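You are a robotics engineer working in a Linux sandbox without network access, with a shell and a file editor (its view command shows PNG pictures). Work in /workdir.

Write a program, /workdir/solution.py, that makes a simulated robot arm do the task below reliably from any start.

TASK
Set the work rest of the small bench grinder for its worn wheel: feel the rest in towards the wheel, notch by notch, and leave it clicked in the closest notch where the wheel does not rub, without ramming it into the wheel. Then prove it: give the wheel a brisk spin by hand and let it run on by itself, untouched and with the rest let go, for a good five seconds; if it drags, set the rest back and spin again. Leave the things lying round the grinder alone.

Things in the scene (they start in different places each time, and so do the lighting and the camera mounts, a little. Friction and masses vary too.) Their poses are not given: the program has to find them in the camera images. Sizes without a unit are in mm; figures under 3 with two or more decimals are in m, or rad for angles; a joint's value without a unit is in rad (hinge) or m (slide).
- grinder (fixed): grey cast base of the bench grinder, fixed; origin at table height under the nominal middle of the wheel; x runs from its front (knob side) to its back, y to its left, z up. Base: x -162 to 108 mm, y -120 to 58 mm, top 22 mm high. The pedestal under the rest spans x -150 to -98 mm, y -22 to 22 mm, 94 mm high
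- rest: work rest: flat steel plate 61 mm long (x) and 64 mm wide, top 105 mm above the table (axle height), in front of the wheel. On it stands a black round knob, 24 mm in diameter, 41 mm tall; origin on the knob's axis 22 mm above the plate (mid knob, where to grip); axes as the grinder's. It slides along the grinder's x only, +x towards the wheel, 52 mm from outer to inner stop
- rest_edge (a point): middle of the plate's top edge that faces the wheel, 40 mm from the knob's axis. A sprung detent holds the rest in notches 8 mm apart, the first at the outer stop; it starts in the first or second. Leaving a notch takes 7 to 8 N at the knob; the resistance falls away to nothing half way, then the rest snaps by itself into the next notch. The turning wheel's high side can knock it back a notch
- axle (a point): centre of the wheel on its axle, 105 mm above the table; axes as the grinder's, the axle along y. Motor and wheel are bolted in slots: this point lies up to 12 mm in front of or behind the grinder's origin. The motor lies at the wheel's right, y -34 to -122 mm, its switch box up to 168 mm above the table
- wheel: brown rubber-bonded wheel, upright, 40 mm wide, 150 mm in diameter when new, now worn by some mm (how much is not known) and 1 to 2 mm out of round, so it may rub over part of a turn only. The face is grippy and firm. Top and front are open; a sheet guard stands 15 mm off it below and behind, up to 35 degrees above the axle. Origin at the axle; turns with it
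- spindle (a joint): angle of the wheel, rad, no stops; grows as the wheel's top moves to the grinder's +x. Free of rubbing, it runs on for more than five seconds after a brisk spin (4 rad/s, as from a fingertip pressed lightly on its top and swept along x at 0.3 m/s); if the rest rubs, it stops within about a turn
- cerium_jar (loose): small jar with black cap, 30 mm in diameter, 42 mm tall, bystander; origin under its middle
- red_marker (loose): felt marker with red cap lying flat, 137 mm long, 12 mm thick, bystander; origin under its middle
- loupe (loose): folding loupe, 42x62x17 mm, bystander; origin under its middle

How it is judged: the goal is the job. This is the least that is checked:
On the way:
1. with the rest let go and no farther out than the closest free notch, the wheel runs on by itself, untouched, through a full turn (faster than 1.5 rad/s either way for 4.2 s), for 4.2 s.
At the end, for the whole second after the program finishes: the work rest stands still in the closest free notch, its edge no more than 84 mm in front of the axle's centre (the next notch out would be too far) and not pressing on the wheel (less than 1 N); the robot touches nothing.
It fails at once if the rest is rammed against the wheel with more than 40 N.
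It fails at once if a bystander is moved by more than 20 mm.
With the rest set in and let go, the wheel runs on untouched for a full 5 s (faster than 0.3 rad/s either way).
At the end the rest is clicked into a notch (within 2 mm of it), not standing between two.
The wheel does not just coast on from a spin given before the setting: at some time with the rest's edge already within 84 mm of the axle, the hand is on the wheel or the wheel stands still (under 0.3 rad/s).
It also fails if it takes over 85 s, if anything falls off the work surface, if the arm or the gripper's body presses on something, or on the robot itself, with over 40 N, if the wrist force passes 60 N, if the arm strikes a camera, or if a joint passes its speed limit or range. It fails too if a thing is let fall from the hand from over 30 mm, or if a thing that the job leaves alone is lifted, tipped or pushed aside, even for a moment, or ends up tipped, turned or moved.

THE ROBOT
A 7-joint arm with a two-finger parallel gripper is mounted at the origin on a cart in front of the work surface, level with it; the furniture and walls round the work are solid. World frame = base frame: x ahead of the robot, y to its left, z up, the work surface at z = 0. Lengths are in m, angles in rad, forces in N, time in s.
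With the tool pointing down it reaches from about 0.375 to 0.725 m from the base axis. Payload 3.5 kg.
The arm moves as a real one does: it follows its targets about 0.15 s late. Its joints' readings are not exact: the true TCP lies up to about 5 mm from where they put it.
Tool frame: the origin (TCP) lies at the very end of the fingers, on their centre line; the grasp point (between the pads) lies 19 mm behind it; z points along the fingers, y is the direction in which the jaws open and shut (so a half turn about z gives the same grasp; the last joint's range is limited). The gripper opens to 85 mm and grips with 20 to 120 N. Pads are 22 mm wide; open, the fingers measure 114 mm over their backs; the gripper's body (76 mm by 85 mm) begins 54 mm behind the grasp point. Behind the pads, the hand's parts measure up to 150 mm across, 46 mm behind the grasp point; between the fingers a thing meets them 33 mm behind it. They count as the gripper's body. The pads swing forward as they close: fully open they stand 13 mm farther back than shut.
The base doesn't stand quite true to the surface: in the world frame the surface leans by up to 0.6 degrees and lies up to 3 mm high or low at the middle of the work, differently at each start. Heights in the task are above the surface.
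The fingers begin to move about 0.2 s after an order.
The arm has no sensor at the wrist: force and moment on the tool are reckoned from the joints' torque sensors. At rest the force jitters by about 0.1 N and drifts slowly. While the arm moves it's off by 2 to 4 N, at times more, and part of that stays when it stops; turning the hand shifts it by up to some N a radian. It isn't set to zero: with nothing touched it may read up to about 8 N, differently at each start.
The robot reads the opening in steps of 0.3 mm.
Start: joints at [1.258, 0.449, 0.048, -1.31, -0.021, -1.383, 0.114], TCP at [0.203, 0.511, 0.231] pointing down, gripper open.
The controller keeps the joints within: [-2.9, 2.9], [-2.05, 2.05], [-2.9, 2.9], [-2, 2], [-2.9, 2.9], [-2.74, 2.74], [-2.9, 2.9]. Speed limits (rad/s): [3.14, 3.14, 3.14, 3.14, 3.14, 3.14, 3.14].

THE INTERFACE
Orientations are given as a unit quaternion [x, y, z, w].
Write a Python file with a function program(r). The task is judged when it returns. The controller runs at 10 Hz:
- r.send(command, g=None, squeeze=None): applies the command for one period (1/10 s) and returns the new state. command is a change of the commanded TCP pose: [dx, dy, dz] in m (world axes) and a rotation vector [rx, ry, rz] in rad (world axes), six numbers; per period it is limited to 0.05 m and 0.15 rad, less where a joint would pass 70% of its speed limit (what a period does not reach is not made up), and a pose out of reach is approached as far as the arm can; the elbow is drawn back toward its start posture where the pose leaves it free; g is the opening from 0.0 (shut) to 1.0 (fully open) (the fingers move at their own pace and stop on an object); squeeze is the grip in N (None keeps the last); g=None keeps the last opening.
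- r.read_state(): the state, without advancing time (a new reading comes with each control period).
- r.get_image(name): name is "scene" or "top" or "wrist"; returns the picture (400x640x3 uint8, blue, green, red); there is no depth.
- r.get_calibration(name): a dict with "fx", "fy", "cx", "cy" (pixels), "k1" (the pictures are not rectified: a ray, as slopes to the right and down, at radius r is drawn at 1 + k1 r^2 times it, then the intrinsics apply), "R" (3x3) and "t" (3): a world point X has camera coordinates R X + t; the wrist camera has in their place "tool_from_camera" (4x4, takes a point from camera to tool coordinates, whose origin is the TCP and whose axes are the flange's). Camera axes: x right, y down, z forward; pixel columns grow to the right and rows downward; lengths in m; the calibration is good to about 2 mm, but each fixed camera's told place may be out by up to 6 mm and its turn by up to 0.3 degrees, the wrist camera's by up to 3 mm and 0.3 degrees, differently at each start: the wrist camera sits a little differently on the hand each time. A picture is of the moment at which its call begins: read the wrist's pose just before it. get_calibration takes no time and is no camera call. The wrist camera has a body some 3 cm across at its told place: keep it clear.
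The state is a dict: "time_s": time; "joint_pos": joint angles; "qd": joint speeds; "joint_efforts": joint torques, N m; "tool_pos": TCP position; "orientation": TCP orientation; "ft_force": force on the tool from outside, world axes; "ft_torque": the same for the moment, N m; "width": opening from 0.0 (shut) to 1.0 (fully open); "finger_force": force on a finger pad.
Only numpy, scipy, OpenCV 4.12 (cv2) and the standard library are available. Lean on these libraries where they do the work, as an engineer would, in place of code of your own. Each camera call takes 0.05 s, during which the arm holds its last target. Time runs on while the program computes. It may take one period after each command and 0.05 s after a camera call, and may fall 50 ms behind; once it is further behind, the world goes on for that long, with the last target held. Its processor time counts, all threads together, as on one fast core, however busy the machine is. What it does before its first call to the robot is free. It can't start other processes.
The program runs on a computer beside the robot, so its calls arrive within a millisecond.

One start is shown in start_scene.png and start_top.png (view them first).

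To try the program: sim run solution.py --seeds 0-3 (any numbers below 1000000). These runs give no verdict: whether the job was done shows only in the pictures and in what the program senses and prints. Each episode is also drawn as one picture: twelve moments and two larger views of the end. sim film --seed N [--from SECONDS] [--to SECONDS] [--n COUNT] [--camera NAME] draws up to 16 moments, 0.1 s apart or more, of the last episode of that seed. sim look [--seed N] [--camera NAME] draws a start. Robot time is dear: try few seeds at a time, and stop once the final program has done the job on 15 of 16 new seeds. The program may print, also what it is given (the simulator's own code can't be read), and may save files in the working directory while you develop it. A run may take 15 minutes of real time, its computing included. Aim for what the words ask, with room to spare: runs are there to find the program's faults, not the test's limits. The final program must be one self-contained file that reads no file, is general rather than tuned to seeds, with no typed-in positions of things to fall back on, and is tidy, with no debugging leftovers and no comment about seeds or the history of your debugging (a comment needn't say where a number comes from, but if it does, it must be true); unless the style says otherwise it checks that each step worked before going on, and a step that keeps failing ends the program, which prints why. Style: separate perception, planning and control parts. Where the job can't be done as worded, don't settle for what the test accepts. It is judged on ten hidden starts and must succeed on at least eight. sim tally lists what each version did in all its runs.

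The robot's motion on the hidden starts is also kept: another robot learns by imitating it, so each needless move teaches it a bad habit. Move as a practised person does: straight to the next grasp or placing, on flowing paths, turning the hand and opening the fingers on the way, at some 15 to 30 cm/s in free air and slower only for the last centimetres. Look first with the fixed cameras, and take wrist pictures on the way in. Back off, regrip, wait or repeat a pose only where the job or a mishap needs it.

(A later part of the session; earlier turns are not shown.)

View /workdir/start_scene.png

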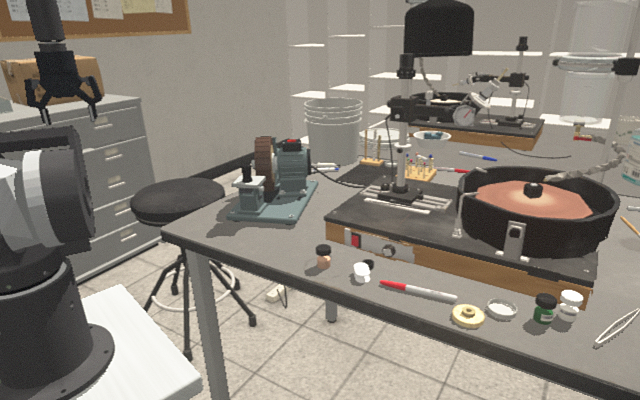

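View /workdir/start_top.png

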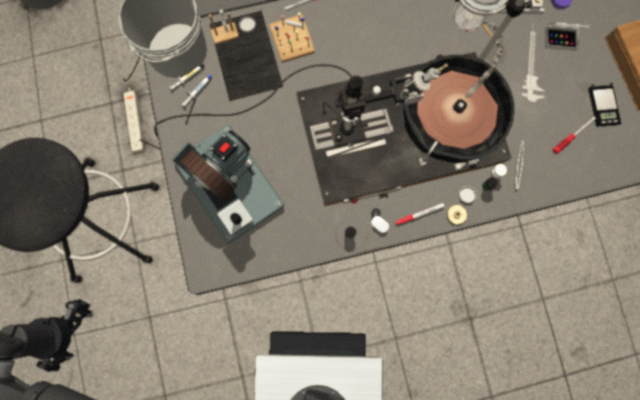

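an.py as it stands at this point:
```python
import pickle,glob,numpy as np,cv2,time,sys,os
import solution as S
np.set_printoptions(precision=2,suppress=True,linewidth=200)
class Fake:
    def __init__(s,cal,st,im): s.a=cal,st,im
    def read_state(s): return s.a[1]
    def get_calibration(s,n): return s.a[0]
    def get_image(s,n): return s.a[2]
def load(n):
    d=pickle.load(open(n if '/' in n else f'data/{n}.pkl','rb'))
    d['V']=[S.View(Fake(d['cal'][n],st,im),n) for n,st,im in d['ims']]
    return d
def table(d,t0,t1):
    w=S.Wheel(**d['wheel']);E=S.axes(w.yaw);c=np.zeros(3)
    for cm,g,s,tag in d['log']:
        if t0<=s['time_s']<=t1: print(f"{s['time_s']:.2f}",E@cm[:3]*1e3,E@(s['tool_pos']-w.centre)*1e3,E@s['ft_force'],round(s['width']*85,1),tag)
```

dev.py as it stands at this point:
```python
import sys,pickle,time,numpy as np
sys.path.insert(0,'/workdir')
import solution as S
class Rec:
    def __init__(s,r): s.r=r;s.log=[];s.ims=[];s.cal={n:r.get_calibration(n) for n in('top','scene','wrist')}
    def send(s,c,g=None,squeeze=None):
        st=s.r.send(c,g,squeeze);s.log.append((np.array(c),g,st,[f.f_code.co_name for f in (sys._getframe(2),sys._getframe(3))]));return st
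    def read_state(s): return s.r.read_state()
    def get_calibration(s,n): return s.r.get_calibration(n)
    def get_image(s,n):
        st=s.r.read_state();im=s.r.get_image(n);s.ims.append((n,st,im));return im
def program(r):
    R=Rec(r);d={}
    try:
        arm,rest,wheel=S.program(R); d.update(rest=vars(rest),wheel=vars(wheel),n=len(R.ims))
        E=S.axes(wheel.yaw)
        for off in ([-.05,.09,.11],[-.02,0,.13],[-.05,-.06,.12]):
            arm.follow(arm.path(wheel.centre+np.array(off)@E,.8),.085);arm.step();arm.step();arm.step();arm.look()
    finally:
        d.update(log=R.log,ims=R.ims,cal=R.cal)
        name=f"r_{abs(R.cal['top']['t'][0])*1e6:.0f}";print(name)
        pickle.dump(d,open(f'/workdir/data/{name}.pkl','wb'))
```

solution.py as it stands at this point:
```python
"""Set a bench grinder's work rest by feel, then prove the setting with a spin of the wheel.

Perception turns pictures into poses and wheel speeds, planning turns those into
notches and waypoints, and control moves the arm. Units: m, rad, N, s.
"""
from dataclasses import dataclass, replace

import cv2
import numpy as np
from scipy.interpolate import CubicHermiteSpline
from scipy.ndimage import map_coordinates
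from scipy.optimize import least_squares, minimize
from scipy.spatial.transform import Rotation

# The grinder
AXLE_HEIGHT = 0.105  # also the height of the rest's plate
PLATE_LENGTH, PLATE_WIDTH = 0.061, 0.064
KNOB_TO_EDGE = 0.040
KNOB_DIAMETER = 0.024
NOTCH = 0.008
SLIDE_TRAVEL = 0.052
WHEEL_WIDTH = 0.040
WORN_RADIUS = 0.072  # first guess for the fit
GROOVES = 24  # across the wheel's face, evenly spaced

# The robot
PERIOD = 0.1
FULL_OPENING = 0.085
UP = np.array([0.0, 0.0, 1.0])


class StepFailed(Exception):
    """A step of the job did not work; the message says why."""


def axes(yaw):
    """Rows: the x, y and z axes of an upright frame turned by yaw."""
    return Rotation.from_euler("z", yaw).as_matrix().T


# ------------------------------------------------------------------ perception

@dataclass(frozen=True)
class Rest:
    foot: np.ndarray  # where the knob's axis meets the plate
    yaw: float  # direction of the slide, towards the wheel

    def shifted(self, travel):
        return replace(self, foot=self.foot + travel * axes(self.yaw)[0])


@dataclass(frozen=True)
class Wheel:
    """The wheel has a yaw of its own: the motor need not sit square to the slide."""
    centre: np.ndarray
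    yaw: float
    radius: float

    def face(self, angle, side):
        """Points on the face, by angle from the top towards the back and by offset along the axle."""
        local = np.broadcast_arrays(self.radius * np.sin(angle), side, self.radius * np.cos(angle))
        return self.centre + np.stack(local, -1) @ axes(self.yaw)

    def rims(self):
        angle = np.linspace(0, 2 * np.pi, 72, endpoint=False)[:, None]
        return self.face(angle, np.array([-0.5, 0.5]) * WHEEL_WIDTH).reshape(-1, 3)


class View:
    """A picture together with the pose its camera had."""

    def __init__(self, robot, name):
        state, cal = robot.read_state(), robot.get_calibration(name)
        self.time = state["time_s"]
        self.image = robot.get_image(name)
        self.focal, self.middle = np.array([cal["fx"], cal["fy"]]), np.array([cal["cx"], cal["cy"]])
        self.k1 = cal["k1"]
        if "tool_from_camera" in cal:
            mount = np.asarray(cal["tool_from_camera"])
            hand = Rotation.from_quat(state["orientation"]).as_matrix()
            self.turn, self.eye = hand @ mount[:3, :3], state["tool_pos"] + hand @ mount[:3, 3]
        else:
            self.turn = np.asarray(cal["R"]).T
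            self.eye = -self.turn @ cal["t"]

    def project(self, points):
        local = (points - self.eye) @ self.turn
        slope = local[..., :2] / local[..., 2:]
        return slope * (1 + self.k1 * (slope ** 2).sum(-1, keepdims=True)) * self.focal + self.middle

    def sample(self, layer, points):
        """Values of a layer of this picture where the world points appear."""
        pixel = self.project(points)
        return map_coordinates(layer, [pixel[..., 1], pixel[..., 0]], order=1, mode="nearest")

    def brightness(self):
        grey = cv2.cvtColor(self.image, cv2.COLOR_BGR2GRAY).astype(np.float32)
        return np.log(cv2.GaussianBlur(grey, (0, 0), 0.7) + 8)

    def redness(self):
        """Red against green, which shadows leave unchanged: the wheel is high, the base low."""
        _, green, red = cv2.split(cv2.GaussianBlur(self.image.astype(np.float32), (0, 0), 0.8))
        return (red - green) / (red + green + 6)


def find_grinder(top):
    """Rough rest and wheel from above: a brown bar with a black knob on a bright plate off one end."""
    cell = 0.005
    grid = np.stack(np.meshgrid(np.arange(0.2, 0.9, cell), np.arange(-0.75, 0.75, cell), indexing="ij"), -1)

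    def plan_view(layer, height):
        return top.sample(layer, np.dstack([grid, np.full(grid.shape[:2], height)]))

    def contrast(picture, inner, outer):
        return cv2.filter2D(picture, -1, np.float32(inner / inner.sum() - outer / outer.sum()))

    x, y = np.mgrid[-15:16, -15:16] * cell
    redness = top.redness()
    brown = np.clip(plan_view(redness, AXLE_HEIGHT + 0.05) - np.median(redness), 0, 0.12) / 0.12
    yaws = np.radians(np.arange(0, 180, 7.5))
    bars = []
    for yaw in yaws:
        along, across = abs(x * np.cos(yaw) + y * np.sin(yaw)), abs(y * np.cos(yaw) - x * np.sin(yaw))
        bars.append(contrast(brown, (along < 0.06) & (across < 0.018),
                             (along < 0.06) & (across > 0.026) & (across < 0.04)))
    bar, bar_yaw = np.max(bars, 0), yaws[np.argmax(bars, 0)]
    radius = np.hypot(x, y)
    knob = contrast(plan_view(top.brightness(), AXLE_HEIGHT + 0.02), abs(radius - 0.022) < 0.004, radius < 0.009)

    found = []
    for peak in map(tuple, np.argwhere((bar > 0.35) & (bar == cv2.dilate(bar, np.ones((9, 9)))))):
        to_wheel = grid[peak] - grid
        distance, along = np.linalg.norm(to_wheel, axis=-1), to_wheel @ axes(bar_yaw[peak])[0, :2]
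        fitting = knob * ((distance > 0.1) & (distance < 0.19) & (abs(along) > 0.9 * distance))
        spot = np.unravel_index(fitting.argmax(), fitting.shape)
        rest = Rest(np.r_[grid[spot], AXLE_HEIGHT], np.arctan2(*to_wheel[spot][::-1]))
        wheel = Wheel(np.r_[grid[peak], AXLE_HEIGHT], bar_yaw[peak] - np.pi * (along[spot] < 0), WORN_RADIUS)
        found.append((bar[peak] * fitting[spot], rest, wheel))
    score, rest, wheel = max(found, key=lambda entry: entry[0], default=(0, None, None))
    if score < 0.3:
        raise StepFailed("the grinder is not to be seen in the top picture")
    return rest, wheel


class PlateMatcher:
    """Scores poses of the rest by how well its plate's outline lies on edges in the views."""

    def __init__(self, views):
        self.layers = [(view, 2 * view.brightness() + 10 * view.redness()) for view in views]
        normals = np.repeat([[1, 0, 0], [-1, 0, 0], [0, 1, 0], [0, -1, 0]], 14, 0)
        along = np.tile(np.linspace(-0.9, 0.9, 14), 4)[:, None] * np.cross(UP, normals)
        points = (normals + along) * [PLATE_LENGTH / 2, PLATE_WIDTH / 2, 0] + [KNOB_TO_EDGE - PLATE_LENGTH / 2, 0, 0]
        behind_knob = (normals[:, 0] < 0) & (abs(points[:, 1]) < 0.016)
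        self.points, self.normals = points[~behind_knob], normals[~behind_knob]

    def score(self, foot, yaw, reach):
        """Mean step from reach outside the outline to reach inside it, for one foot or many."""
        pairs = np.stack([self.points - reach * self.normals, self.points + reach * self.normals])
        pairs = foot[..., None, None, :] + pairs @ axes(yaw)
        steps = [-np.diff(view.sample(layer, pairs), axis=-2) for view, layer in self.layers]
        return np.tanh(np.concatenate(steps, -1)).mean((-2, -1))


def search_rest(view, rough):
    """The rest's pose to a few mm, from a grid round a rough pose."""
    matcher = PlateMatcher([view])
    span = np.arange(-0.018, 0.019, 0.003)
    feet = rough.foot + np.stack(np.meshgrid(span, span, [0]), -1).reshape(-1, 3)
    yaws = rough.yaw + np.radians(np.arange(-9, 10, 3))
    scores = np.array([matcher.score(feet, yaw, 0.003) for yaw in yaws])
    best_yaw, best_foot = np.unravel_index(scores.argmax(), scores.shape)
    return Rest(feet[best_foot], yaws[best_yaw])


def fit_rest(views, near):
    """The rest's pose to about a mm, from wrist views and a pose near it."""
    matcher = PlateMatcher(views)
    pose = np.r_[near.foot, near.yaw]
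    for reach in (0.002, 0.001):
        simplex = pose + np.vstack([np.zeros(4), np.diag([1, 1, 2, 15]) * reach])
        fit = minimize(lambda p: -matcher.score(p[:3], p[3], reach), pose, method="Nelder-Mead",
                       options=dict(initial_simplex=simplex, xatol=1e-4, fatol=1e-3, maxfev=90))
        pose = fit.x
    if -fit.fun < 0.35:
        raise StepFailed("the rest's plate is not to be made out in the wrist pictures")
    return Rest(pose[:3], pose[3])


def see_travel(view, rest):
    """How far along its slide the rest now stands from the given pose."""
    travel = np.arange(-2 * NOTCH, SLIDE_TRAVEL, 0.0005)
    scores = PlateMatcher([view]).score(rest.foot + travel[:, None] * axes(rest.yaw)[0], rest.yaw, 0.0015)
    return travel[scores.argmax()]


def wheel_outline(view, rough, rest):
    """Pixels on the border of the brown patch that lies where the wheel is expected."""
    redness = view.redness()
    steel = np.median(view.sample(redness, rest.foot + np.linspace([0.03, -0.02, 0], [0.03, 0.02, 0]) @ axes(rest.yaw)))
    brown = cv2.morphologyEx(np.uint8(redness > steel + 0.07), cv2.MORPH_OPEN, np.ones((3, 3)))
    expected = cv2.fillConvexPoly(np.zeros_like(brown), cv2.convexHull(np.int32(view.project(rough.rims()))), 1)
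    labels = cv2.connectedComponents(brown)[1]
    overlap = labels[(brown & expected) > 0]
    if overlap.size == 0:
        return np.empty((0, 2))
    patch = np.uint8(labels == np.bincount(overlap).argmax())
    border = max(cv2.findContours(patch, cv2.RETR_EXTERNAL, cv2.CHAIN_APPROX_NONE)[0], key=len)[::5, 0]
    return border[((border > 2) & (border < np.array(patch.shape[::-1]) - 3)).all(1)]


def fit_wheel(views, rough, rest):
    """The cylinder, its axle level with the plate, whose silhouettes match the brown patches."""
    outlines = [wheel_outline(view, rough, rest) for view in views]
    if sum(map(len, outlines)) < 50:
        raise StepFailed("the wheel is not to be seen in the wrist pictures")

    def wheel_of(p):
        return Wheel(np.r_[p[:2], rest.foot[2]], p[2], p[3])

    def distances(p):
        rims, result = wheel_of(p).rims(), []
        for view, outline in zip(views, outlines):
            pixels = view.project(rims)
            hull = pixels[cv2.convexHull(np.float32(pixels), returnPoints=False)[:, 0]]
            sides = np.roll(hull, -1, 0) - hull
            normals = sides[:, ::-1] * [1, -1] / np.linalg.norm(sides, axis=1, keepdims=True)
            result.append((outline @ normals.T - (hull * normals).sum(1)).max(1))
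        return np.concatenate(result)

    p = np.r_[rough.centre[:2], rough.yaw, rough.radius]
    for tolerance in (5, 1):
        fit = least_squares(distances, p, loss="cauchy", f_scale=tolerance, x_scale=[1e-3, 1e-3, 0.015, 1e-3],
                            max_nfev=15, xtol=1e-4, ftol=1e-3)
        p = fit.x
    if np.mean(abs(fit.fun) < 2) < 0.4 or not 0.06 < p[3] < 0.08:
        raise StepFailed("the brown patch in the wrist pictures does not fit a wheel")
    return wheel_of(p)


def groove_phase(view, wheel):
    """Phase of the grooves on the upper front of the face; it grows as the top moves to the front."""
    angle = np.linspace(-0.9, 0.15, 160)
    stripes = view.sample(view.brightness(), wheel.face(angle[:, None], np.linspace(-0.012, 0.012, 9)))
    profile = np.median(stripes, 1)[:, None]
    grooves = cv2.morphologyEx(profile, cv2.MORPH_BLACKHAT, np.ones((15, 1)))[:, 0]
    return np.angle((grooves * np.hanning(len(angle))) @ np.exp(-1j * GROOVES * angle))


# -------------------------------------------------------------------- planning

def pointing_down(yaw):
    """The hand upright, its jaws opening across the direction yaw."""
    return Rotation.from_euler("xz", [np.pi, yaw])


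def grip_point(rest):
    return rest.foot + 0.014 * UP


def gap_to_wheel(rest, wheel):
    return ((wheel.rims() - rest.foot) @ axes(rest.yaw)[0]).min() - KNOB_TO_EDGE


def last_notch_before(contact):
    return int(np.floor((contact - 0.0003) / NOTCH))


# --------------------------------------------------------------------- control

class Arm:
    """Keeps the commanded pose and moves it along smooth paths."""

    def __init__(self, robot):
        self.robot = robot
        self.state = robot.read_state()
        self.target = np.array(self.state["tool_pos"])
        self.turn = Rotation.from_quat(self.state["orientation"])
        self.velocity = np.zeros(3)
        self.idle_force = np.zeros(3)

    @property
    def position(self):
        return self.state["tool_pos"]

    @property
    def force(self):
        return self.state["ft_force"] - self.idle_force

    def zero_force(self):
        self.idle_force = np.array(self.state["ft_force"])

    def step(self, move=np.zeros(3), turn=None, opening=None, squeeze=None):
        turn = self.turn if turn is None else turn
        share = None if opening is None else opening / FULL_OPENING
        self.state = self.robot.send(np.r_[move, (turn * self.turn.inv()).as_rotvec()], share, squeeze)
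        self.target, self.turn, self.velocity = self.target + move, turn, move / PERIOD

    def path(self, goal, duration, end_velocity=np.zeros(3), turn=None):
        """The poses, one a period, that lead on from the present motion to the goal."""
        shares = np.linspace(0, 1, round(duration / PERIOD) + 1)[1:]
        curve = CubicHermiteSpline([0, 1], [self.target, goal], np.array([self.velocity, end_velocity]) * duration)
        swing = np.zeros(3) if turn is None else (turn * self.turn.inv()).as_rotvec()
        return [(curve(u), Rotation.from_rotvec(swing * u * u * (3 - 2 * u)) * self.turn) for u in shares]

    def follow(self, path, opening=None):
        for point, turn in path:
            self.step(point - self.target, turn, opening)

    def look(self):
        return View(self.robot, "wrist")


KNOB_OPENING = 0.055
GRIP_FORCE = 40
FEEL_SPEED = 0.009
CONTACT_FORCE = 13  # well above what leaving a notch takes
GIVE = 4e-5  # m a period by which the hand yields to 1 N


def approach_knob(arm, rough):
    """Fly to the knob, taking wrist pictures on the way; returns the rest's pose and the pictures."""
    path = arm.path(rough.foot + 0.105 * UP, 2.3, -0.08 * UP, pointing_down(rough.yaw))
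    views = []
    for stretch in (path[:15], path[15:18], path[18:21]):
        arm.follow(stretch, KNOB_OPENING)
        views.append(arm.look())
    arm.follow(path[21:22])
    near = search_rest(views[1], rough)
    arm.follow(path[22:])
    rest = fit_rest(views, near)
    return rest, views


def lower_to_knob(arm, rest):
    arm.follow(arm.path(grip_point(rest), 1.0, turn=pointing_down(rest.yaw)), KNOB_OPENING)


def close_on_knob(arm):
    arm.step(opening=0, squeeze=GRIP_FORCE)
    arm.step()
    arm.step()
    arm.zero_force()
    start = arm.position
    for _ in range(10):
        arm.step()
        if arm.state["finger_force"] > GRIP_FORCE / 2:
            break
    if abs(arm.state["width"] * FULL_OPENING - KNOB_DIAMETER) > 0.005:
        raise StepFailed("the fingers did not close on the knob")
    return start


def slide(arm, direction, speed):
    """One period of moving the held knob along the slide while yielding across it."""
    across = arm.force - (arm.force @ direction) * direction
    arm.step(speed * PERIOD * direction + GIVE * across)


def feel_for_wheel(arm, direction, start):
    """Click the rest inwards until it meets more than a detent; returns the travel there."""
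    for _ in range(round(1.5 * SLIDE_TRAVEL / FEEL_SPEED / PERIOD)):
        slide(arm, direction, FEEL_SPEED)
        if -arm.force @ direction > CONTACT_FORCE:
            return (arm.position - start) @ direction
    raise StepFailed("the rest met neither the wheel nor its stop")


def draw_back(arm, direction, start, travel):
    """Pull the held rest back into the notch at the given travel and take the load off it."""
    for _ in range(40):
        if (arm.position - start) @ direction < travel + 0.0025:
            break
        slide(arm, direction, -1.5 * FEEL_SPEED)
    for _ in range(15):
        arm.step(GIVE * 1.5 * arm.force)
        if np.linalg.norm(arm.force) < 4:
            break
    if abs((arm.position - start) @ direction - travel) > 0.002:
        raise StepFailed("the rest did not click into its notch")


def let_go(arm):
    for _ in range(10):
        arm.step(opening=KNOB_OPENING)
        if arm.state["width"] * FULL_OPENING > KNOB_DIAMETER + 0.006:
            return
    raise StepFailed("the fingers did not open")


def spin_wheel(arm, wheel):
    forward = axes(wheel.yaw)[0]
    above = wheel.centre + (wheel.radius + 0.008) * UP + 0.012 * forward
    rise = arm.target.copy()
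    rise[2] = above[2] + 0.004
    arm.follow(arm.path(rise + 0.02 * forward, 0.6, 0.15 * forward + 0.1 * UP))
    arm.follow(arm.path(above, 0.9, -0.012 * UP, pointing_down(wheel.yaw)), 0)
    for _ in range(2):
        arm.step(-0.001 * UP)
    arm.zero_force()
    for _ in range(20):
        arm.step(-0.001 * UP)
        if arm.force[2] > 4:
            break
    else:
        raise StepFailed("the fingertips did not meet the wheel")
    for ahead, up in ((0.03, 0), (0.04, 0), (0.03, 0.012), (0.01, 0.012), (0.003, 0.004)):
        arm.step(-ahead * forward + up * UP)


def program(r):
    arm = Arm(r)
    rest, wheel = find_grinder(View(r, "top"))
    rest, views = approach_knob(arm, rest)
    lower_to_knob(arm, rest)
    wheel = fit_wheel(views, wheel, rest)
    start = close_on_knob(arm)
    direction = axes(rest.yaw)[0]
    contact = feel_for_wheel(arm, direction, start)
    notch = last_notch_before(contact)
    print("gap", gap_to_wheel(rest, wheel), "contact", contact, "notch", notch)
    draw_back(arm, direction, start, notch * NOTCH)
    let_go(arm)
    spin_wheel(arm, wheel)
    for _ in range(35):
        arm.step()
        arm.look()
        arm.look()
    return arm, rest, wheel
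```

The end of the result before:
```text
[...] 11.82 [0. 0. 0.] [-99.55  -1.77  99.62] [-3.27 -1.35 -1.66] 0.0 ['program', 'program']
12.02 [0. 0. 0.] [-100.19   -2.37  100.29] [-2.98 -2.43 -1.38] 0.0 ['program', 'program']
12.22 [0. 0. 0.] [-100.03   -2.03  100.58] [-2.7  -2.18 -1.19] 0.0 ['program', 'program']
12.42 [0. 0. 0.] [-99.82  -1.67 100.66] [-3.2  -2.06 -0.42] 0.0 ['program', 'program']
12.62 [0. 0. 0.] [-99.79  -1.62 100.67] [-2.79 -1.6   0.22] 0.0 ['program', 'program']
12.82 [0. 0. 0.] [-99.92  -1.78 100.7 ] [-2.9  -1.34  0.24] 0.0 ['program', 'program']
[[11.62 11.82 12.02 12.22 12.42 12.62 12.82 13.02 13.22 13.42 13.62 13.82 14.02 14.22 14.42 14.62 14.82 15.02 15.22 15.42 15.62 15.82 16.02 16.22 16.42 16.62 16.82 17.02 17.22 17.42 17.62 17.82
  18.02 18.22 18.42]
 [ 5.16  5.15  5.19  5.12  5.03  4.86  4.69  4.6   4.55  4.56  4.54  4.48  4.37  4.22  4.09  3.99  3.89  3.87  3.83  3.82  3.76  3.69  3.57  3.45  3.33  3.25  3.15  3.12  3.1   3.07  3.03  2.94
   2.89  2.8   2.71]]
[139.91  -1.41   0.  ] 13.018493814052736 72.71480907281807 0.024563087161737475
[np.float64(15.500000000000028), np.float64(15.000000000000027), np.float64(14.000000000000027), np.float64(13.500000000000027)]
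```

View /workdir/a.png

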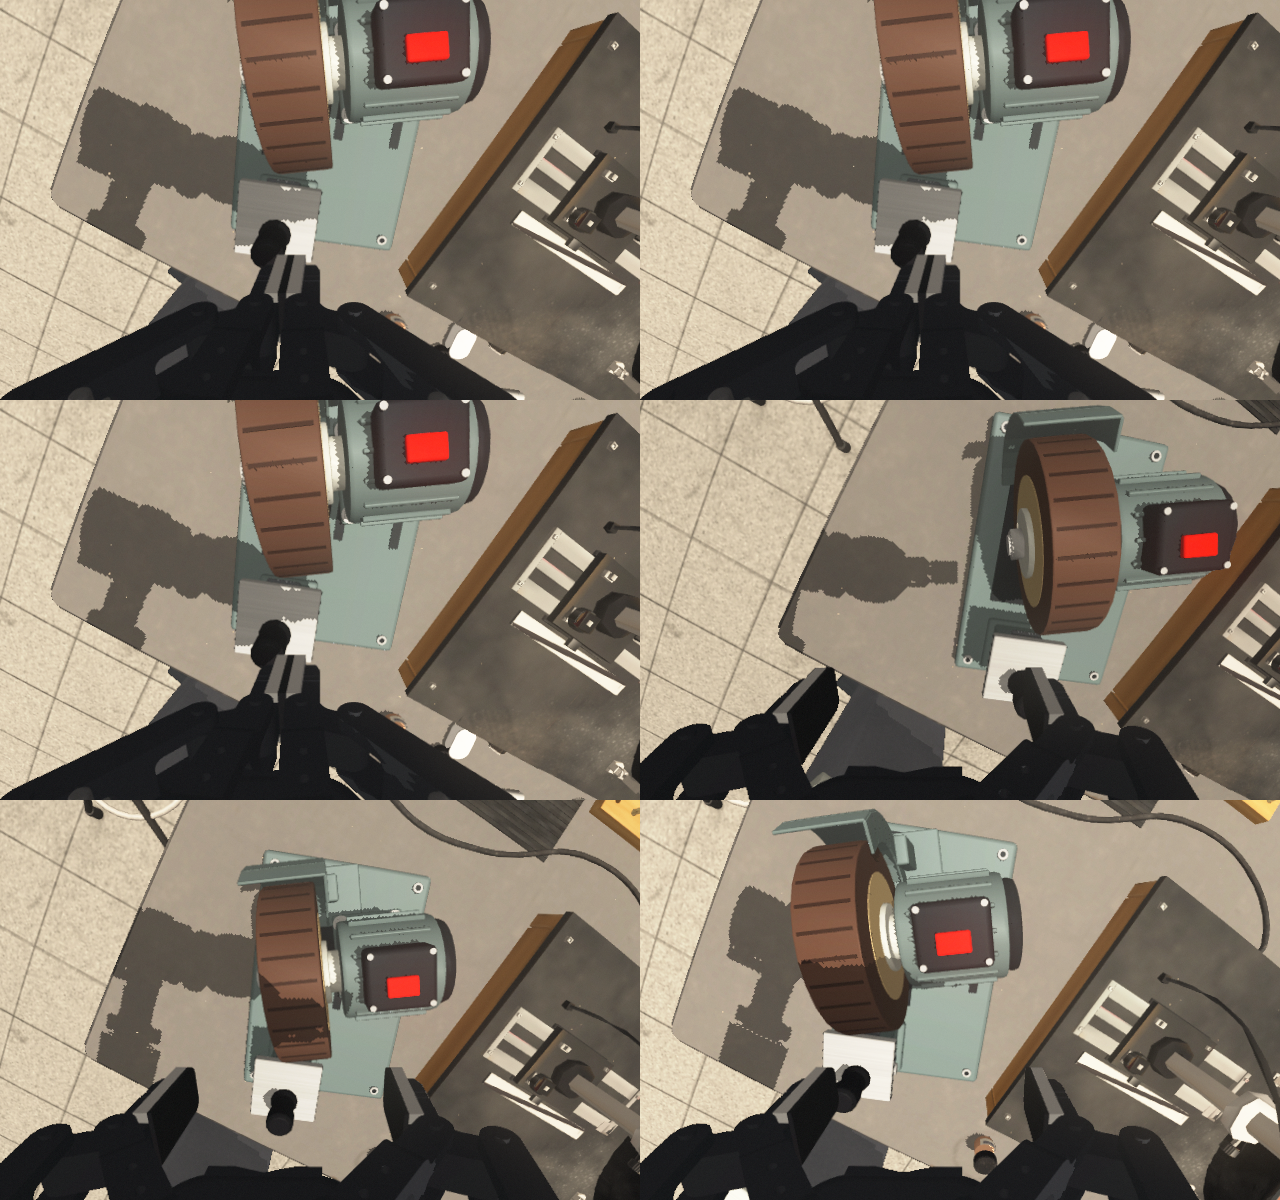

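```bash
cd /workdir; cat > an3.py <<'E'
from an import *
d=load(sys.argv[1]);w=S.Wheel(**d['wheel']);rest=S.Rest(**d['rest']);V=d['V'];n=d['n']
r0,w0=S.find_grinder(V[0]); print(r0.foot*1e3,np.degrees(r0.yaw),w0.centre*1e3,np.degrees(w0.yaw)); print(rest.foot*1e3,np.degrees(rest.yaw))
tr=S.see_travel(V[n-1],rest)
r2=S.fit_rest(V[n:],rest.shifted(tr));w2=S.fit_wheel(V[n:],w,r2);w2=S.fit_wheel(V[n:],w2,r2);E=S.axes(r2.yaw)
print(r2.foot*1e3,w2.centre*1e3,np.degrees(w2.yaw))
print('d',E@(w2.centre-r2.foot)*1e3-[40,0,0],np.degrees(w2.yaw-r2.yaw),w2.radius*1e3,S.gap_to_wheel(r2,w2)*1e3)
ims=[]
for v in V[1:4]+V[n:]:
    im=v.image.copy()
    for u in v.project(w2.rims()): cv2.circle(im,tuple(np.round(u).astype(int)),0,(255,0,255),-1)
    for u in S.wheel_outline(v,w0,rest): cv2.circle(im,tuple(u),1,(0,255,0),-1)
    ims.append(im[:300,160:])
cv2.imwrite('a.png',np.vstack([np.hstack(ims[:3]),np.hstack(ims[3:])]))
# front silhouette of the wheel while it turns
out=[]
for v in V[14:n]:
    x=np.linspace(-.09,-.06,121); X=w2.centre+np.stack(np.broadcast_arrays(x[:,None],np.linspace(-.012,.012,9),.02),-1)@S.axes(w2.yaw)
    p=v.sample(v.redness(),X).mean(1); lo,hi=p.min(),np.median(p[-20:]); i=np.where(p<(lo+hi)/2)[0][-1]; out.append(x[i]*1e3)
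print(np.array(out))
E
python3 an3.py r_26996
```

View /workdir/a.png

```text
[480. 140. 105.] 36.02737338510362 [590. 220. 105.] 52.50000000000001
[487.11 135.79 105.08] 38.69920300114241
[499.19 144.3  105.62] [597.61 222.62 105.62] 51.87833939217001
d [85.78  0.2   0.  ] 13.45365595129537 72.10320059033904 11.004974529096065
[-72.5  -72.5  -72.   -71.75 -71.   -70.75 -70.   -69.75 -70.   -70.   -70.25 -70.75 -71.5  -71.75 -72.5  -72.75 -72.75 -72.75 -72.   -72.   -71.25 -71.   -70.5  -70.   -69.75 -69.5  -69.75 -69.75
 -70.5  -70.75 -71.25 -71.75 -72.25 -72.5  -72.75 -72.75 -72.5  -72.5  -72.   -72.   -71.25 -70.75 -70.5  -70.5  -70.   -69.75 -69.75 -69.75 -69.75 -70.25 -70.5  -70.5  -71.25 -71.5  -72.   -72.25
 -72.25 -72.5  -72.5  -72.75]
```

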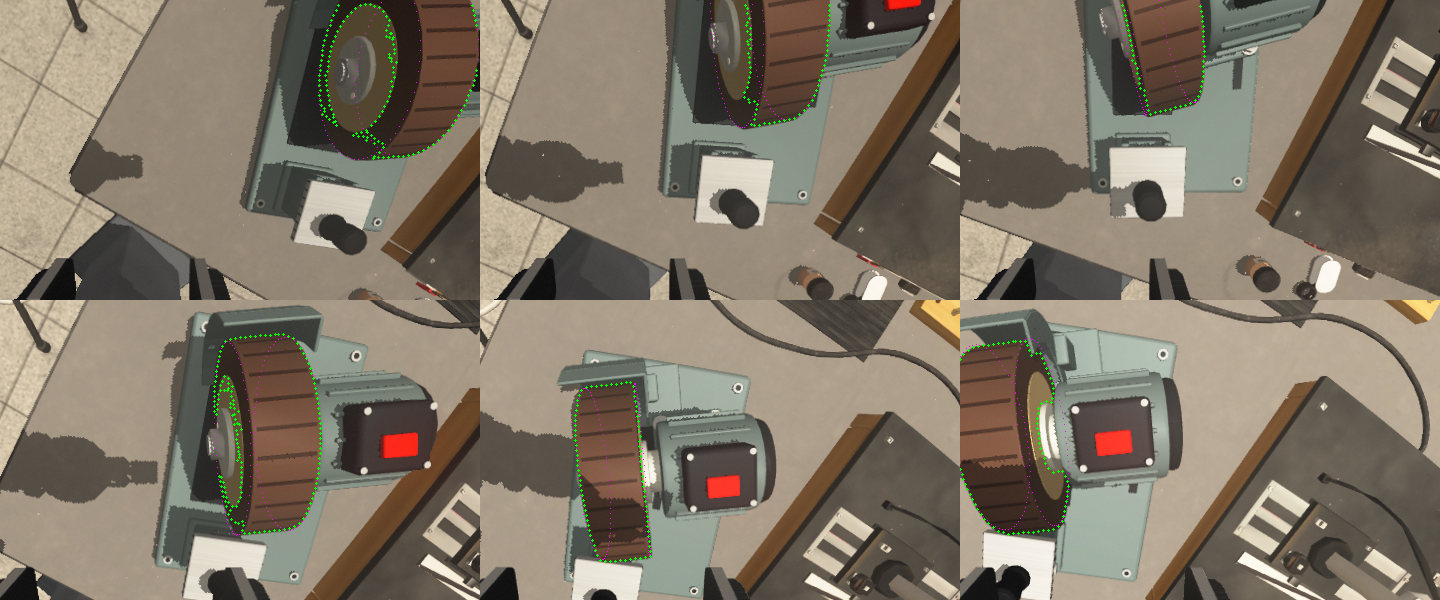

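```bash
cd /workdir; sim film --seed 1 --from 7.6 --to 8.8 --n 2 --camera wrist; sim film --seed 1 --from 7.6 --to 11.3 --n 4; python3 -c "
from an import *
d=pickle.load(open(glob.glob('data/p2_*')[0],'rb'))
cv2.imwrite('a.png',np.hstack([cv2.resize(d['V'][k][0][:260,190:400],None,fx=4,fy=4,interpolation=cv2.INTER_CUBIC) for k in (3,4)]))"
```

View /workdir/a.png

```text
picture: /workdir/pics/part_0_1.png
picture: /workdir/pics/part_1_1.png
```

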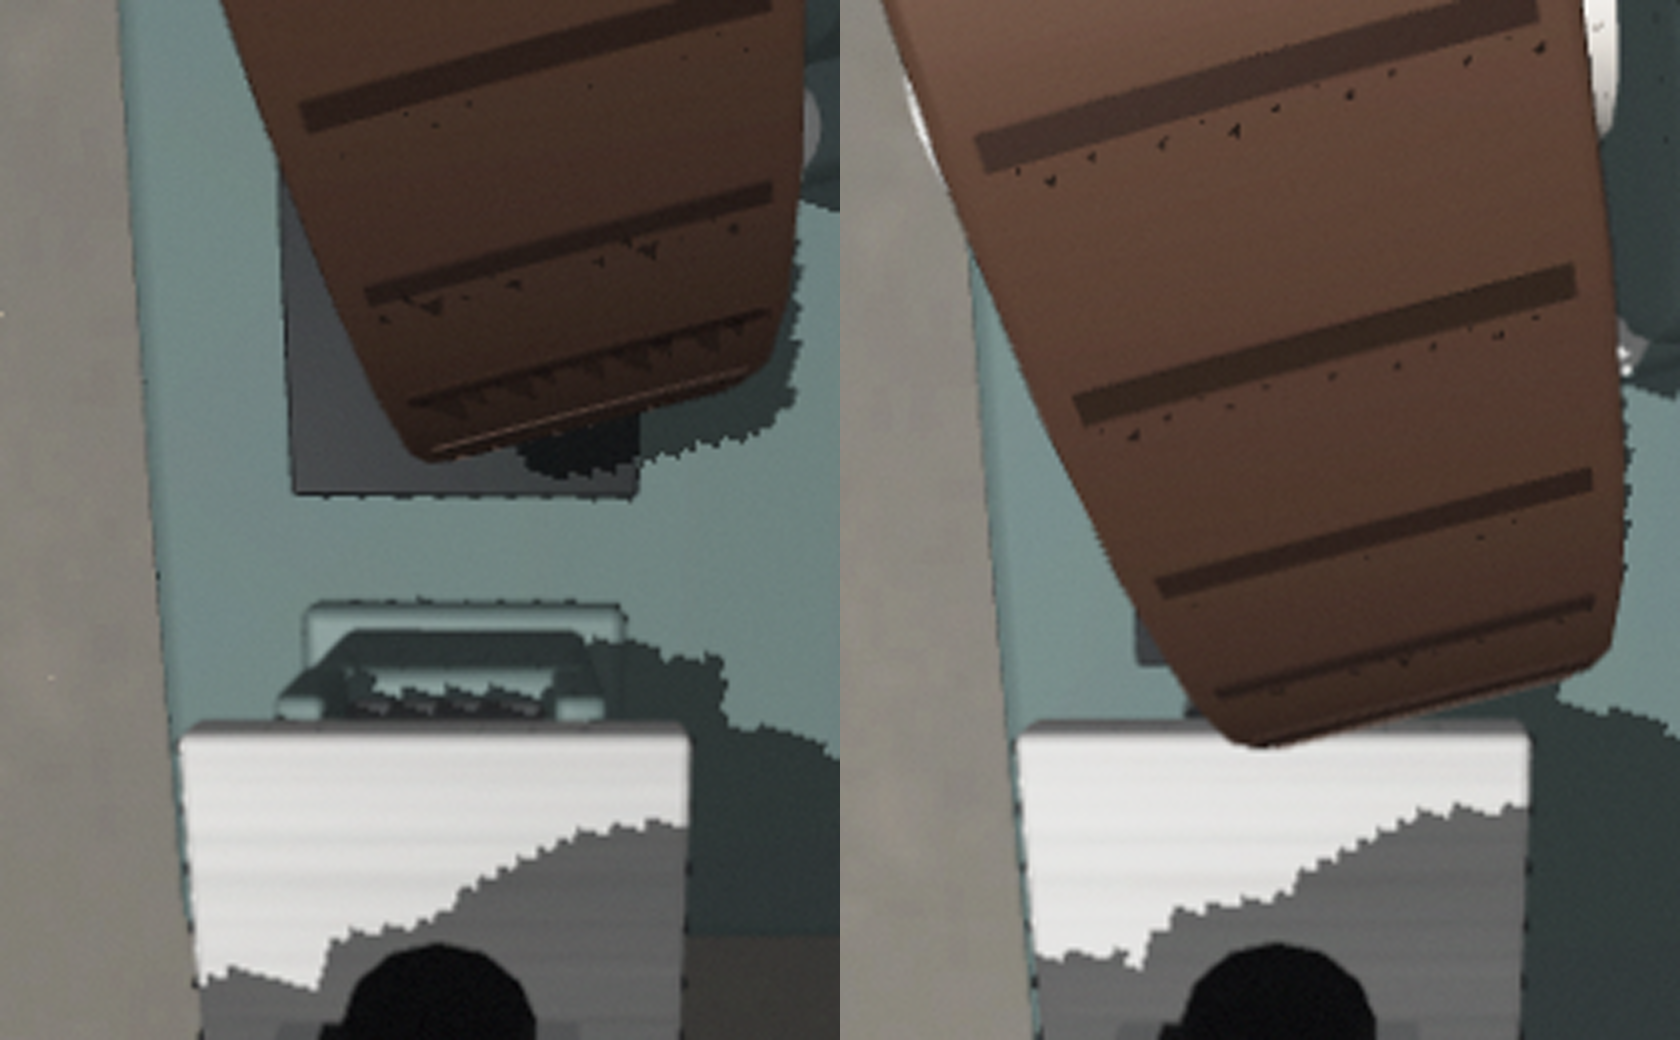

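```bash
cd /workdir; python3 - <<'E'
s=open('solution.py').read()
s=s.replace("from scipy.optimize","from scipy.optimize",1).replace("from scipy.spatial.transform","from scipy.signal import fftconvolve\nfrom scipy.spatial.transform")
s=s.replace("return cv2.filter2D(picture, -1, np.float32(inner / inner.sum() - outer / outer.sum()))",'return fftconvolve(picture, np.float32(inner / inner.sum() - outer / outer.sum()), "same")')
s=s.replace("WORN_RADIUS = 0.072  # first guess for the fit\n","WORN_RADIUS = 0.072  # first guess for the fit\nMOST_RUNOUT = 0.0045  # between the wheel's high side and its low side\n")
a=s.index("def wheel_outline"); b=s.index("def fit_wheel")
s=s[:a]+'''def wheel_outline(view, rough, rest):
    """Pixels on the outer border of the brown patch that lies where the wheel is expected."""
    bare_plate = rest.foot + np.linspace([0.03, -0.02, 0], [0.03, 0.02, 0]) @ axes(rest.yaw)
    red, yellow = (tint - np.median(view.sample(tint, bare_plate)) for tint in (view.redness(), view.yellowness()))
    brown = cv2.morphologyEx(np.uint8((red > 0.055) & (yellow < 0.16)), cv2.MORPH_OPEN, np.ones((3, 3)))
    expected = cv2.fillConvexPoly(np.zeros_like(brown), cv2.convexHull(np.int32(view.project(rough.rims()))), 1)
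    labels = cv2.connectedComponents(brown)[1]
    overlap = labels[(brown & expected) > 0]
    if overlap.size == 0:
        return np.empty((0, 2))
    patch = np.uint8(labels == np.bincount(overlap).argmax())
    border = max(cv2.findContours(patch, cv2.RETR_EXTERNAL, cv2.CHAIN_APPROX_NONE)[0], key=len)[:, 0]
    outer = border[hull_distance(border, border) > -2]
    return outer[((outer > 2) & (outer < np.array(patch.shape[::-1]) - 3)).all(1)][::4]


'''+s[b:]
a=s.index("    def distances(p):"); b=s.index("    p = np.r_[rough.centre[:2]")
s=s[:a]+'''    def distances(p):
        rims = wheel_of(p).rims()
        return np.concatenate([hull_distance(outline, view.project(rims)) for view, outline in zip(views, outlines)])

'''+s[b:]
s=s.replace("def wheel_outline(",'''def hull_distance(pixels, cloud):
    """How far the pixels lie outside the convex hull of a cloud of pixels; negative inside."""
    hull = cloud[cv2.convexHull(np.float32(cloud), returnPoints=False)[:, 0]]
    sides = np.roll(hull, -1, 0) - hull
    normals = sides[:, ::-1] * [1, -1] / np.linalg.norm(sides, axis=1, keepdims=True)
    return (pixels @ normals.T - (hull * normals).sum(1)).max(1)


def wheel_outline(''')
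a=s.index("    def redness(self)"); b=s.index("def find_grinder")
s=s[:a]+'''    def tint(self, channel, against):
        """One colour channel against another, which shadows leave nearly unchanged."""
        first, second = (cv2.GaussianBlur(np.float32(self.image[..., c]), (0, 0), 0.8) for c in (channel, against))
        return (first - second) / (first + second + 6)

    def redness(self):
        """High on the wheel, low on the grinder's base."""
        return self.tint(2, 1)

    def yellowness(self):
        """Higher on wood than on the wheel."""
        return self.tint(1, 0)


'''+s[b:]
a=s.index("# -------------------------------------------------------------------- planning")
s=s[:a]+'''def wheel_speeds(times, phases):
    """Speeds from pairs of pictures. The grooves all look alike, so a speed is known only up to
    a groove per pair; the last and slowest is below that, and the others join up with it."""
    advance = np.diff(phases)[:, 0] % (2 * np.pi)
    return np.unwrap(advance[::-1])[::-1] / GROOVES / np.diff(times)[:, 0]


def stands_still(phases):
    """Whether the grooves kept their place through the last five pairs of pictures."""
    return len(phases) >= 5 and np.ptp(np.unwrap(np.ravel(phases[-5:]))) < 0.2


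# -------------------------------------------------------------------- planning

KNOB_OPENING = 0.055
WATCH_TIME = 5.5
LEAST_RUN_ON_SPEED = 1.6


def pointing_down(yaw):
    """The hand upright, its jaws opening across the direction yaw."""
    return Rotation.from_euler("xz", [np.pi, yaw])


def grip_point(rest):
    """The TCP's place with the pads round the knob and the fingertips clear of the plate."""
    return rest.foot + 0.014 * UP


def touch_point(wheel):
    """The TCP's place with the front of the flat fingertips on the wheel's top."""
    return wheel.centre + wheel.radius * UP + 0.010 * axes(wheel.yaw)[0]


def sweep_moves(wheel):
    """The moves, one a period, that flick the wheel's top to the front and lift off it."""
    strokes = [(0.028, 0.0), (0.038, 0.0), (0.028, 0.012), (0.010, 0.011), (0.003, 0.003)]
    return [rise * UP - stroke * axes(wheel.yaw)[0] for stroke, rise in strokes]


def gap_to_wheel(rest, wheel):
    """The travel after which the rest should meet the wheel, going by the pictures."""
    return ((wheel.rims() - rest.foot) @ axes(rest.yaw)[0]).min() - KNOB_TO_EDGE


def last_clear_notch(contact):
    """The last notch, counted from the starting one, with air left before the felt contact."""
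    return int(np.floor((contact - LEAST_AIR) / NOTCH))


LEAST_AIR = 0.0005


def may_rub(notch, contact):
    """Whether the wheel's high side could reach a rest in this notch."""
    return contact - notch * NOTCH < MOST_RUNOUT


def ran_on(times, speeds):
    """Whether a watched run was long enough and brisk enough to prove the setting."""
    return times[-1] >= WATCH_TIME and speeds[times < 4.5].min() > LEAST_RUN_ON_SPEED and speeds.min() > 0.6


# --------------------------------------------------------------------- control

GRIP_FORCE = 40
FEEL_SPEED = 0.009
CONTACT_FORCE = 14  # well above what leaving a notch takes
MOST_PUSH = 22
TOUCH_FORCE = 3.5
GIVE = 4e-5  # how far the hand yields in a period to a force of 1 N
MOST_SPINS = 4


'''+s[s.index("class Arm:"):s.index("KNOB_OPENING = 0.055")]+'''def approach_knob(arm, rough):
    """Fly in over the knob, taking wrist pictures on the way; returns the rest's pose and the pictures."""
    path = arm.path(rough.foot + 0.105 * UP, 2.3, -0.08 * UP, pointing_down(rough.yaw))
    views = []
    for stretch in (path[:15], path[15:18], path[18:21]):
        arm.follow(stretch, KNOB_OPENING)
        views.append(arm.look())
    arm.follow(path[21:22])
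    near = search_rest(views[1], rough)
    arm.follow(path[22:])
    return fit_rest(views, near), views


def lower_to_knob(arm, rest):
    arm.follow(arm.path(grip_point(rest), 1.0, turn=pointing_down(rest.yaw)), KNOB_OPENING)


def return_to_knob(arm, rest):
    """From beside the wheel, come in over the knob and down round it."""
    arm.follow(arm.path(grip_point(rest) + 0.05 * UP, 0.6, -0.09 * UP, pointing_down(rest.yaw)), KNOB_OPENING)
    arm.follow(arm.path(grip_point(rest), 0.8))


class KnobHold:
    """The hand closed on the knob. Travel is counted along the slide from the starting notch."""

    def __init__(self, arm, rest, travel):
        self.arm, self.inwards = arm, axes(rest.yaw)[0]
        for _ in range(3):
            arm.step(opening=0, squeeze=GRIP_FORCE)
        arm.zero_force()
        for _ in range(10):
            arm.step()
            if arm.state["finger_force"] > GRIP_FORCE / 2:
                break
        if abs(arm.opening - KNOB_DIAMETER) > 0.005:
            raise StepFailed("the fingers did not close on the knob")
        self.origin = arm.position - travel * self.inwards

    @property
    def travel(self):
        return (self.arm.position - self.origin) @ self.inwards

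    @property
    def push(self):
        return -self.arm.force @ self.inwards

    def slide(self, speed):
        """Move along the slide for one period, yielding across it."""
        across = self.arm.force + self.push * self.inwards
        self.arm.step(speed * PERIOD * self.inwards + GIVE * across)

    def feel_for_wheel(self, seen_gap):
        """Click the rest inwards until it meets more than a detent; returns the travel there."""
        for _ in range(round(1.5 * SLIDE_TRAVEL / FEEL_SPEED / PERIOD)):
            self.slide(FEEL_SPEED)
            if self.push > (CONTACT_FORCE if self.travel > seen_gap - 0.005 else MOST_PUSH):
                return self.travel
        raise StepFailed("the rest met neither the wheel nor its stop")

    def leave_in(self, notch):
        """Draw the rest back until it clicks into the notch, take the load off it and let go."""
        for _ in range(40):
            if self.travel < notch * NOTCH + 0.003:
                break
            self.slide(-1.5 * FEEL_SPEED)
        for _ in range(15):
            self.arm.step(1.5 * GIVE * self.arm.force)
            if np.linalg.norm(self.arm.force) < 5:
                break
        if abs(self.travel - notch * NOTCH) > 0.0035:
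            raise StepFailed("the rest did not click into its notch")
        for _ in range(10):
            self.arm.step(opening=KNOB_OPENING)
            if self.arm.opening > KNOB_DIAMETER + 0.006:
                return
        raise StepFailed("the fingers did not open")


def rise_from_knob(arm, wheel):
    """Lift the open fingers off the knob and swing towards the wheel's top."""
    ahead = axes(wheel.yaw)[0]
    clear = np.r_[arm.target[:2], touch_point(wheel)[2] + 0.012] + 0.02 * ahead
    arm.follow(arm.path(clear, 0.6, 0.15 * ahead + 0.1 * UP))


def spin_wheel(arm, wheel):
    """Set the shut fingertips lightly on the wheel's top and flick it towards the front."""
    creep = -0.0008 * UP
    arm.follow(arm.path(touch_point(wheel) + 0.007 * UP, 0.9, creep / PERIOD, pointing_down(wheel.yaw)), 0)
    arm.step(creep)
    arm.step(creep)
    arm.zero_force()
    for _ in range(22):
        arm.step(creep)
        if arm.force[2] > TOUCH_FORCE:
            break
    else:
        raise StepFailed("the fingertips did not meet the wheel")
    for move in sweep_moves(wheel):
        arm.step(move)


def watch_wheel(arm, wheel):
    """Keep clear and watch until the wheel stops or has run long enough.

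    Returns the times since the hand left it, its speeds, whether it stopped, and the last view.
    """
    start, times, phases = arm.state["time_s"], [], []
    while not stands_still(phases) and (not times or times[-1][0] < WATCH_TIME):
        arm.step()
        pair = arm.look(), arm.look()
        times.append([view.time - start for view in pair])
        phases.append([groove_phase(view, wheel) for view in pair])
    return np.array(times)[:, 0], wheel_speeds(times, phases), stands_still(phases), pair[1]


# --------------------------------------------------------------------- the job

def set_and_prove(robot):
    arm = Arm(robot)
    rest, wheel = find_grinder(View(robot, "top"))
    rest, views = approach_knob(arm, rest)
    lower_to_knob(arm, rest)
    wheel = fit_wheel(views, wheel, rest)

    hold = KnobHold(arm, rest, 0)
    seen_gap = gap_to_wheel(rest, wheel)
    contact = hold.feel_for_wheel(seen_gap)
    if abs(contact - seen_gap) > NOTCH:
        raise StepFailed(f"the rest stopped after {contact:.3f} m, but the wheel was seen {seen_gap:.3f} m off")
    notch = last_clear_notch(contact)
    print(f"Felt the wheel after {contact * 1000:.1f} mm (seen at {seen_gap * 1000:.1f} mm).")
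    hold.leave_in(notch)
    rise_from_knob(arm, wheel)

    for _ in range(MOST_SPINS):
        spin_wheel(arm, wheel)
        times, speeds, stopped, view = watch_wheel(arm, wheel)
        travel = see_travel(view, rest)
        print(f"Rest set {notch} notches in, seen {travel * 1000:.1f} mm in; the wheel "
              + ("stopped." if stopped else f"ran {times[-1]:.1f} s, from {speeds[0]:.1f} to {speeds[-1]:.1f} rad/s."))
        if may_rub(notch, contact) and round(travel / NOTCH) == notch - 1:
            notch -= 1  # the wheel's high side has knocked it back
        if round(travel / NOTCH) != notch:
            raise StepFailed("the rest is not in the notch where it was left")
        if not stopped and ran_on(times, speeds):
            return
        if may_rub(notch, contact):
            return_to_knob(arm, rest.shifted(travel))
            notch -= 1
            KnobHold(arm, rest, travel).leave_in(notch)
            rise_from_knob(arm, wheel)
    raise StepFailed(f"the wheel did not run on freely in {MOST_SPINS} spins")


def program(r):
    try:
        set_and_prove(r)
        print("Done: the rest is set and the wheel runs free.")
    except StepFailed as reason:
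        print(f"Stopped: {reason}.")
'''
s=s.replace('''    def zero_force(self)''','''    @property
    def opening(self):
        return self.state["width"] * FULL_OPENING

    def zero_force(self)''')
s=s.replace("LEAST_AIR = 0.0005\n\n\n","").replace("WATCH_TIME = 5.5\n","LEAST_AIR = 0.0005  # a notch with less than this before the felt contact already touches\nWATCH_TIME = 5.5\n")
open('solution.py','w').write(s)
E
cat > dev.py <<'E'
import sys,pickle,time,numpy as np
sys.path.insert(0,'/workdir')
import solution as S
class Rec:
    def __init__(s,r): s.r=r;s.log=[];s.ims=[];s.cal={n:r.get_calibration(n) for n in('top','scene','wrist')}
    def send(s,c,g=None,squeeze=None):
        st=s.r.send(c,g,squeeze);s.log.append((np.array(c),g,st,[f.f_code.co_name for f in (sys._getframe(2),sys._getframe(3))]));return st
    def read_state(s): return s.r.read_state()
    def get_calibration(s,n): return s.r.get_calibration(n)
    def get_image(s,n):
        st=s.r.read_state();im=s.r.get_image(n);s.ims.append((n,st,im));return im
def run(r,extra=False):
    R=Rec(r);d={};k={}
    g,sw=S.gap_to_wheel,S.spin_wheel
    def gap(rest,wheel): d.update(rest=vars(rest),wheel=vars(wheel));return g(rest,wheel)
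    def spin(arm,wheel): k.update(arm=arm,wheel=wheel);return sw(arm,wheel)
    S.gap_to_wheel,S.spin_wheel=gap,spin
    try:
        S.program(R); d.update(n=len(R.ims))
        if extra and k:
            arm,wheel=k['arm'],k['wheel'];E=S.axes(wheel.yaw)
            for off in ([-.08,.09,.11],[-.05,0,.13],[-.08,-.06,.12]):
                arm.follow(arm.path(wheel.centre+np.array(off)@E,.6),.085);arm.step();arm.step();arm.look()
    finally:
        S.gap_to_wheel,S.spin_wheel=g,sw
        d.update(log=R.log,ims=R.ims,cal=R.cal)
        name=f"r_{abs(R.cal['top']['t'][0])*1e6:.0f}";print(name)
        pickle.dump(d,open(f'/workdir/data/{name}.pkl','wb'))
def program(r): run(r)
E
cat > dev_tight.py <<'E'
import sys; sys.path.insert(0,'/workdir')
import dev
dev.S.LEAST_AIR=-0.001
def program(r): dev.run(r,True)
E
python3 an3.py r_26996 | head -4; python3 -c "
from an import *
d=load('r_26996');V=d['V'];rest=S.Rest(**d['rest']);t=time.time();r0,w0=S.find_grinder(V[0]);print(time.time()-t);t=time.time();w=S.fit_wheel(V[1:4],w0,rest);print(time.time()-t,w.centre*1e3,np.degrees(w.yaw),w.radius,S.gap_to_wheel(rest,w))"; sim run dev_tight.py --seeds 1-4
```

```text
[480. 140. 105.] 36.02737338510362 [590. 220. 105.] 52.50000000000001
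[487.11 135.79 105.08] 38.69920300114241
[499.19 144.3  105.62] [597.31 222.35 105.62] 51.98603221250768
d [85.38  0.17  0.  ] 13.561348771633037 72.66019368326381 10.054904201933557
0.27852368354797363
0.11745405197143555 [598.   222.28 105.08] 52.171958086988084 0.07233304723103426 0.025614492751159547
seed 1: stopped at 29.26 s: the program stopped with an error, or used up its computing time (29.26 s, 0.11 s of it while the program computed)
  peaks (forces smoothed over 0.04 s; joint_speed as a share of its limit): {'wrist_N': 24.58, 'joint_speed': 0.36}
  printed:
    Traceback (most recent call last):
      File "/workdir/dev_tight.py", line 4, in program
        def program(r): dev.run(r,True)
                        ~~~~~~~^^^^^^^^
      File "/workdir/dev.py", line 28, in run
        pickle.dump(d,open(f'/workdir/data/{name}.pkl','wb'))
        ~~~~~~~~~~~^^^^^^^^^^^^^^^^^^^^^^^^^^^^^^^^^^^^^^^^^^
    OSError: [Errno 27] File too large
    Felt the wheel after 24.1 mm (seen at 25.6 mm).
    Rest set 3 notches in, seen 22.5 mm in; the wheel stopped.
    Rest set 2 notches in, seen 15.5 mm in; the wheel ran 5.5 s, from 5.2 to 3.2 rad/s.
    Done: the rest is set and the wheel runs free.
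    r_26996
seed 2: ran (22.25 s)
  peaks (forces smoothed over 0.04 s; joint_speed as a share of its limit): {'wrist_N': 25.0, 'joint_speed': 0.4}
  printed:
    Felt the wheel after 36.9 mm (seen at 37.8 mm).
    Rest set 4 notches in, seen 32.0 mm in; the wheel ran 5.5 s, from 5.7 to 3.4 rad/s.
    Done: the rest is set and the wheel runs free.
    r_38576
seed 3: ran (27.35 s)
  peaks (forces smoothed over 0.04 s; joint_speed as a share of its limit): {'wrist_N': 23.67, 'joint_speed': 0.35}
  printed:
    Felt the wheel after 16.5 mm (seen at 17.9 mm).
    Rest set 2 notches in, seen 17.0 mm in; the wheel stopped.
    Rest set 1 notches in, seen 9.0 mm in; the wheel ran 5.5 s, from 5.4 to 3.4 rad/s.
    Done: the rest is set and the wheel runs free.
    r_28917
seed 4: ran (21.05 s)
  peaks (forces smoothed over 0.04 s; joint_speed as a share of its limit): {'wrist_N': 21.13, 'joint_speed': 0.48}
  printed:
    Felt the wheel after 26.5 mm (seen at 29.7 mm).
    Rest set 3 notches in, seen 23.5 mm in; the wheel ran 5.7 s, from 5.3 to 3.3 rad/s.
    Done: the rest is set and the wheel runs free.
    r_30010
seed 1 drawn, picture: /workdir/pics/film_10_1.png
seed 2 drawn, picture: /workdir/pics/film_10_2.png
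seed 3 drawn, picture: /workdir/pics/film_10_3.png
seed 4 drawn, picture: /workdir/pics/film_10_4.png
4 run
```

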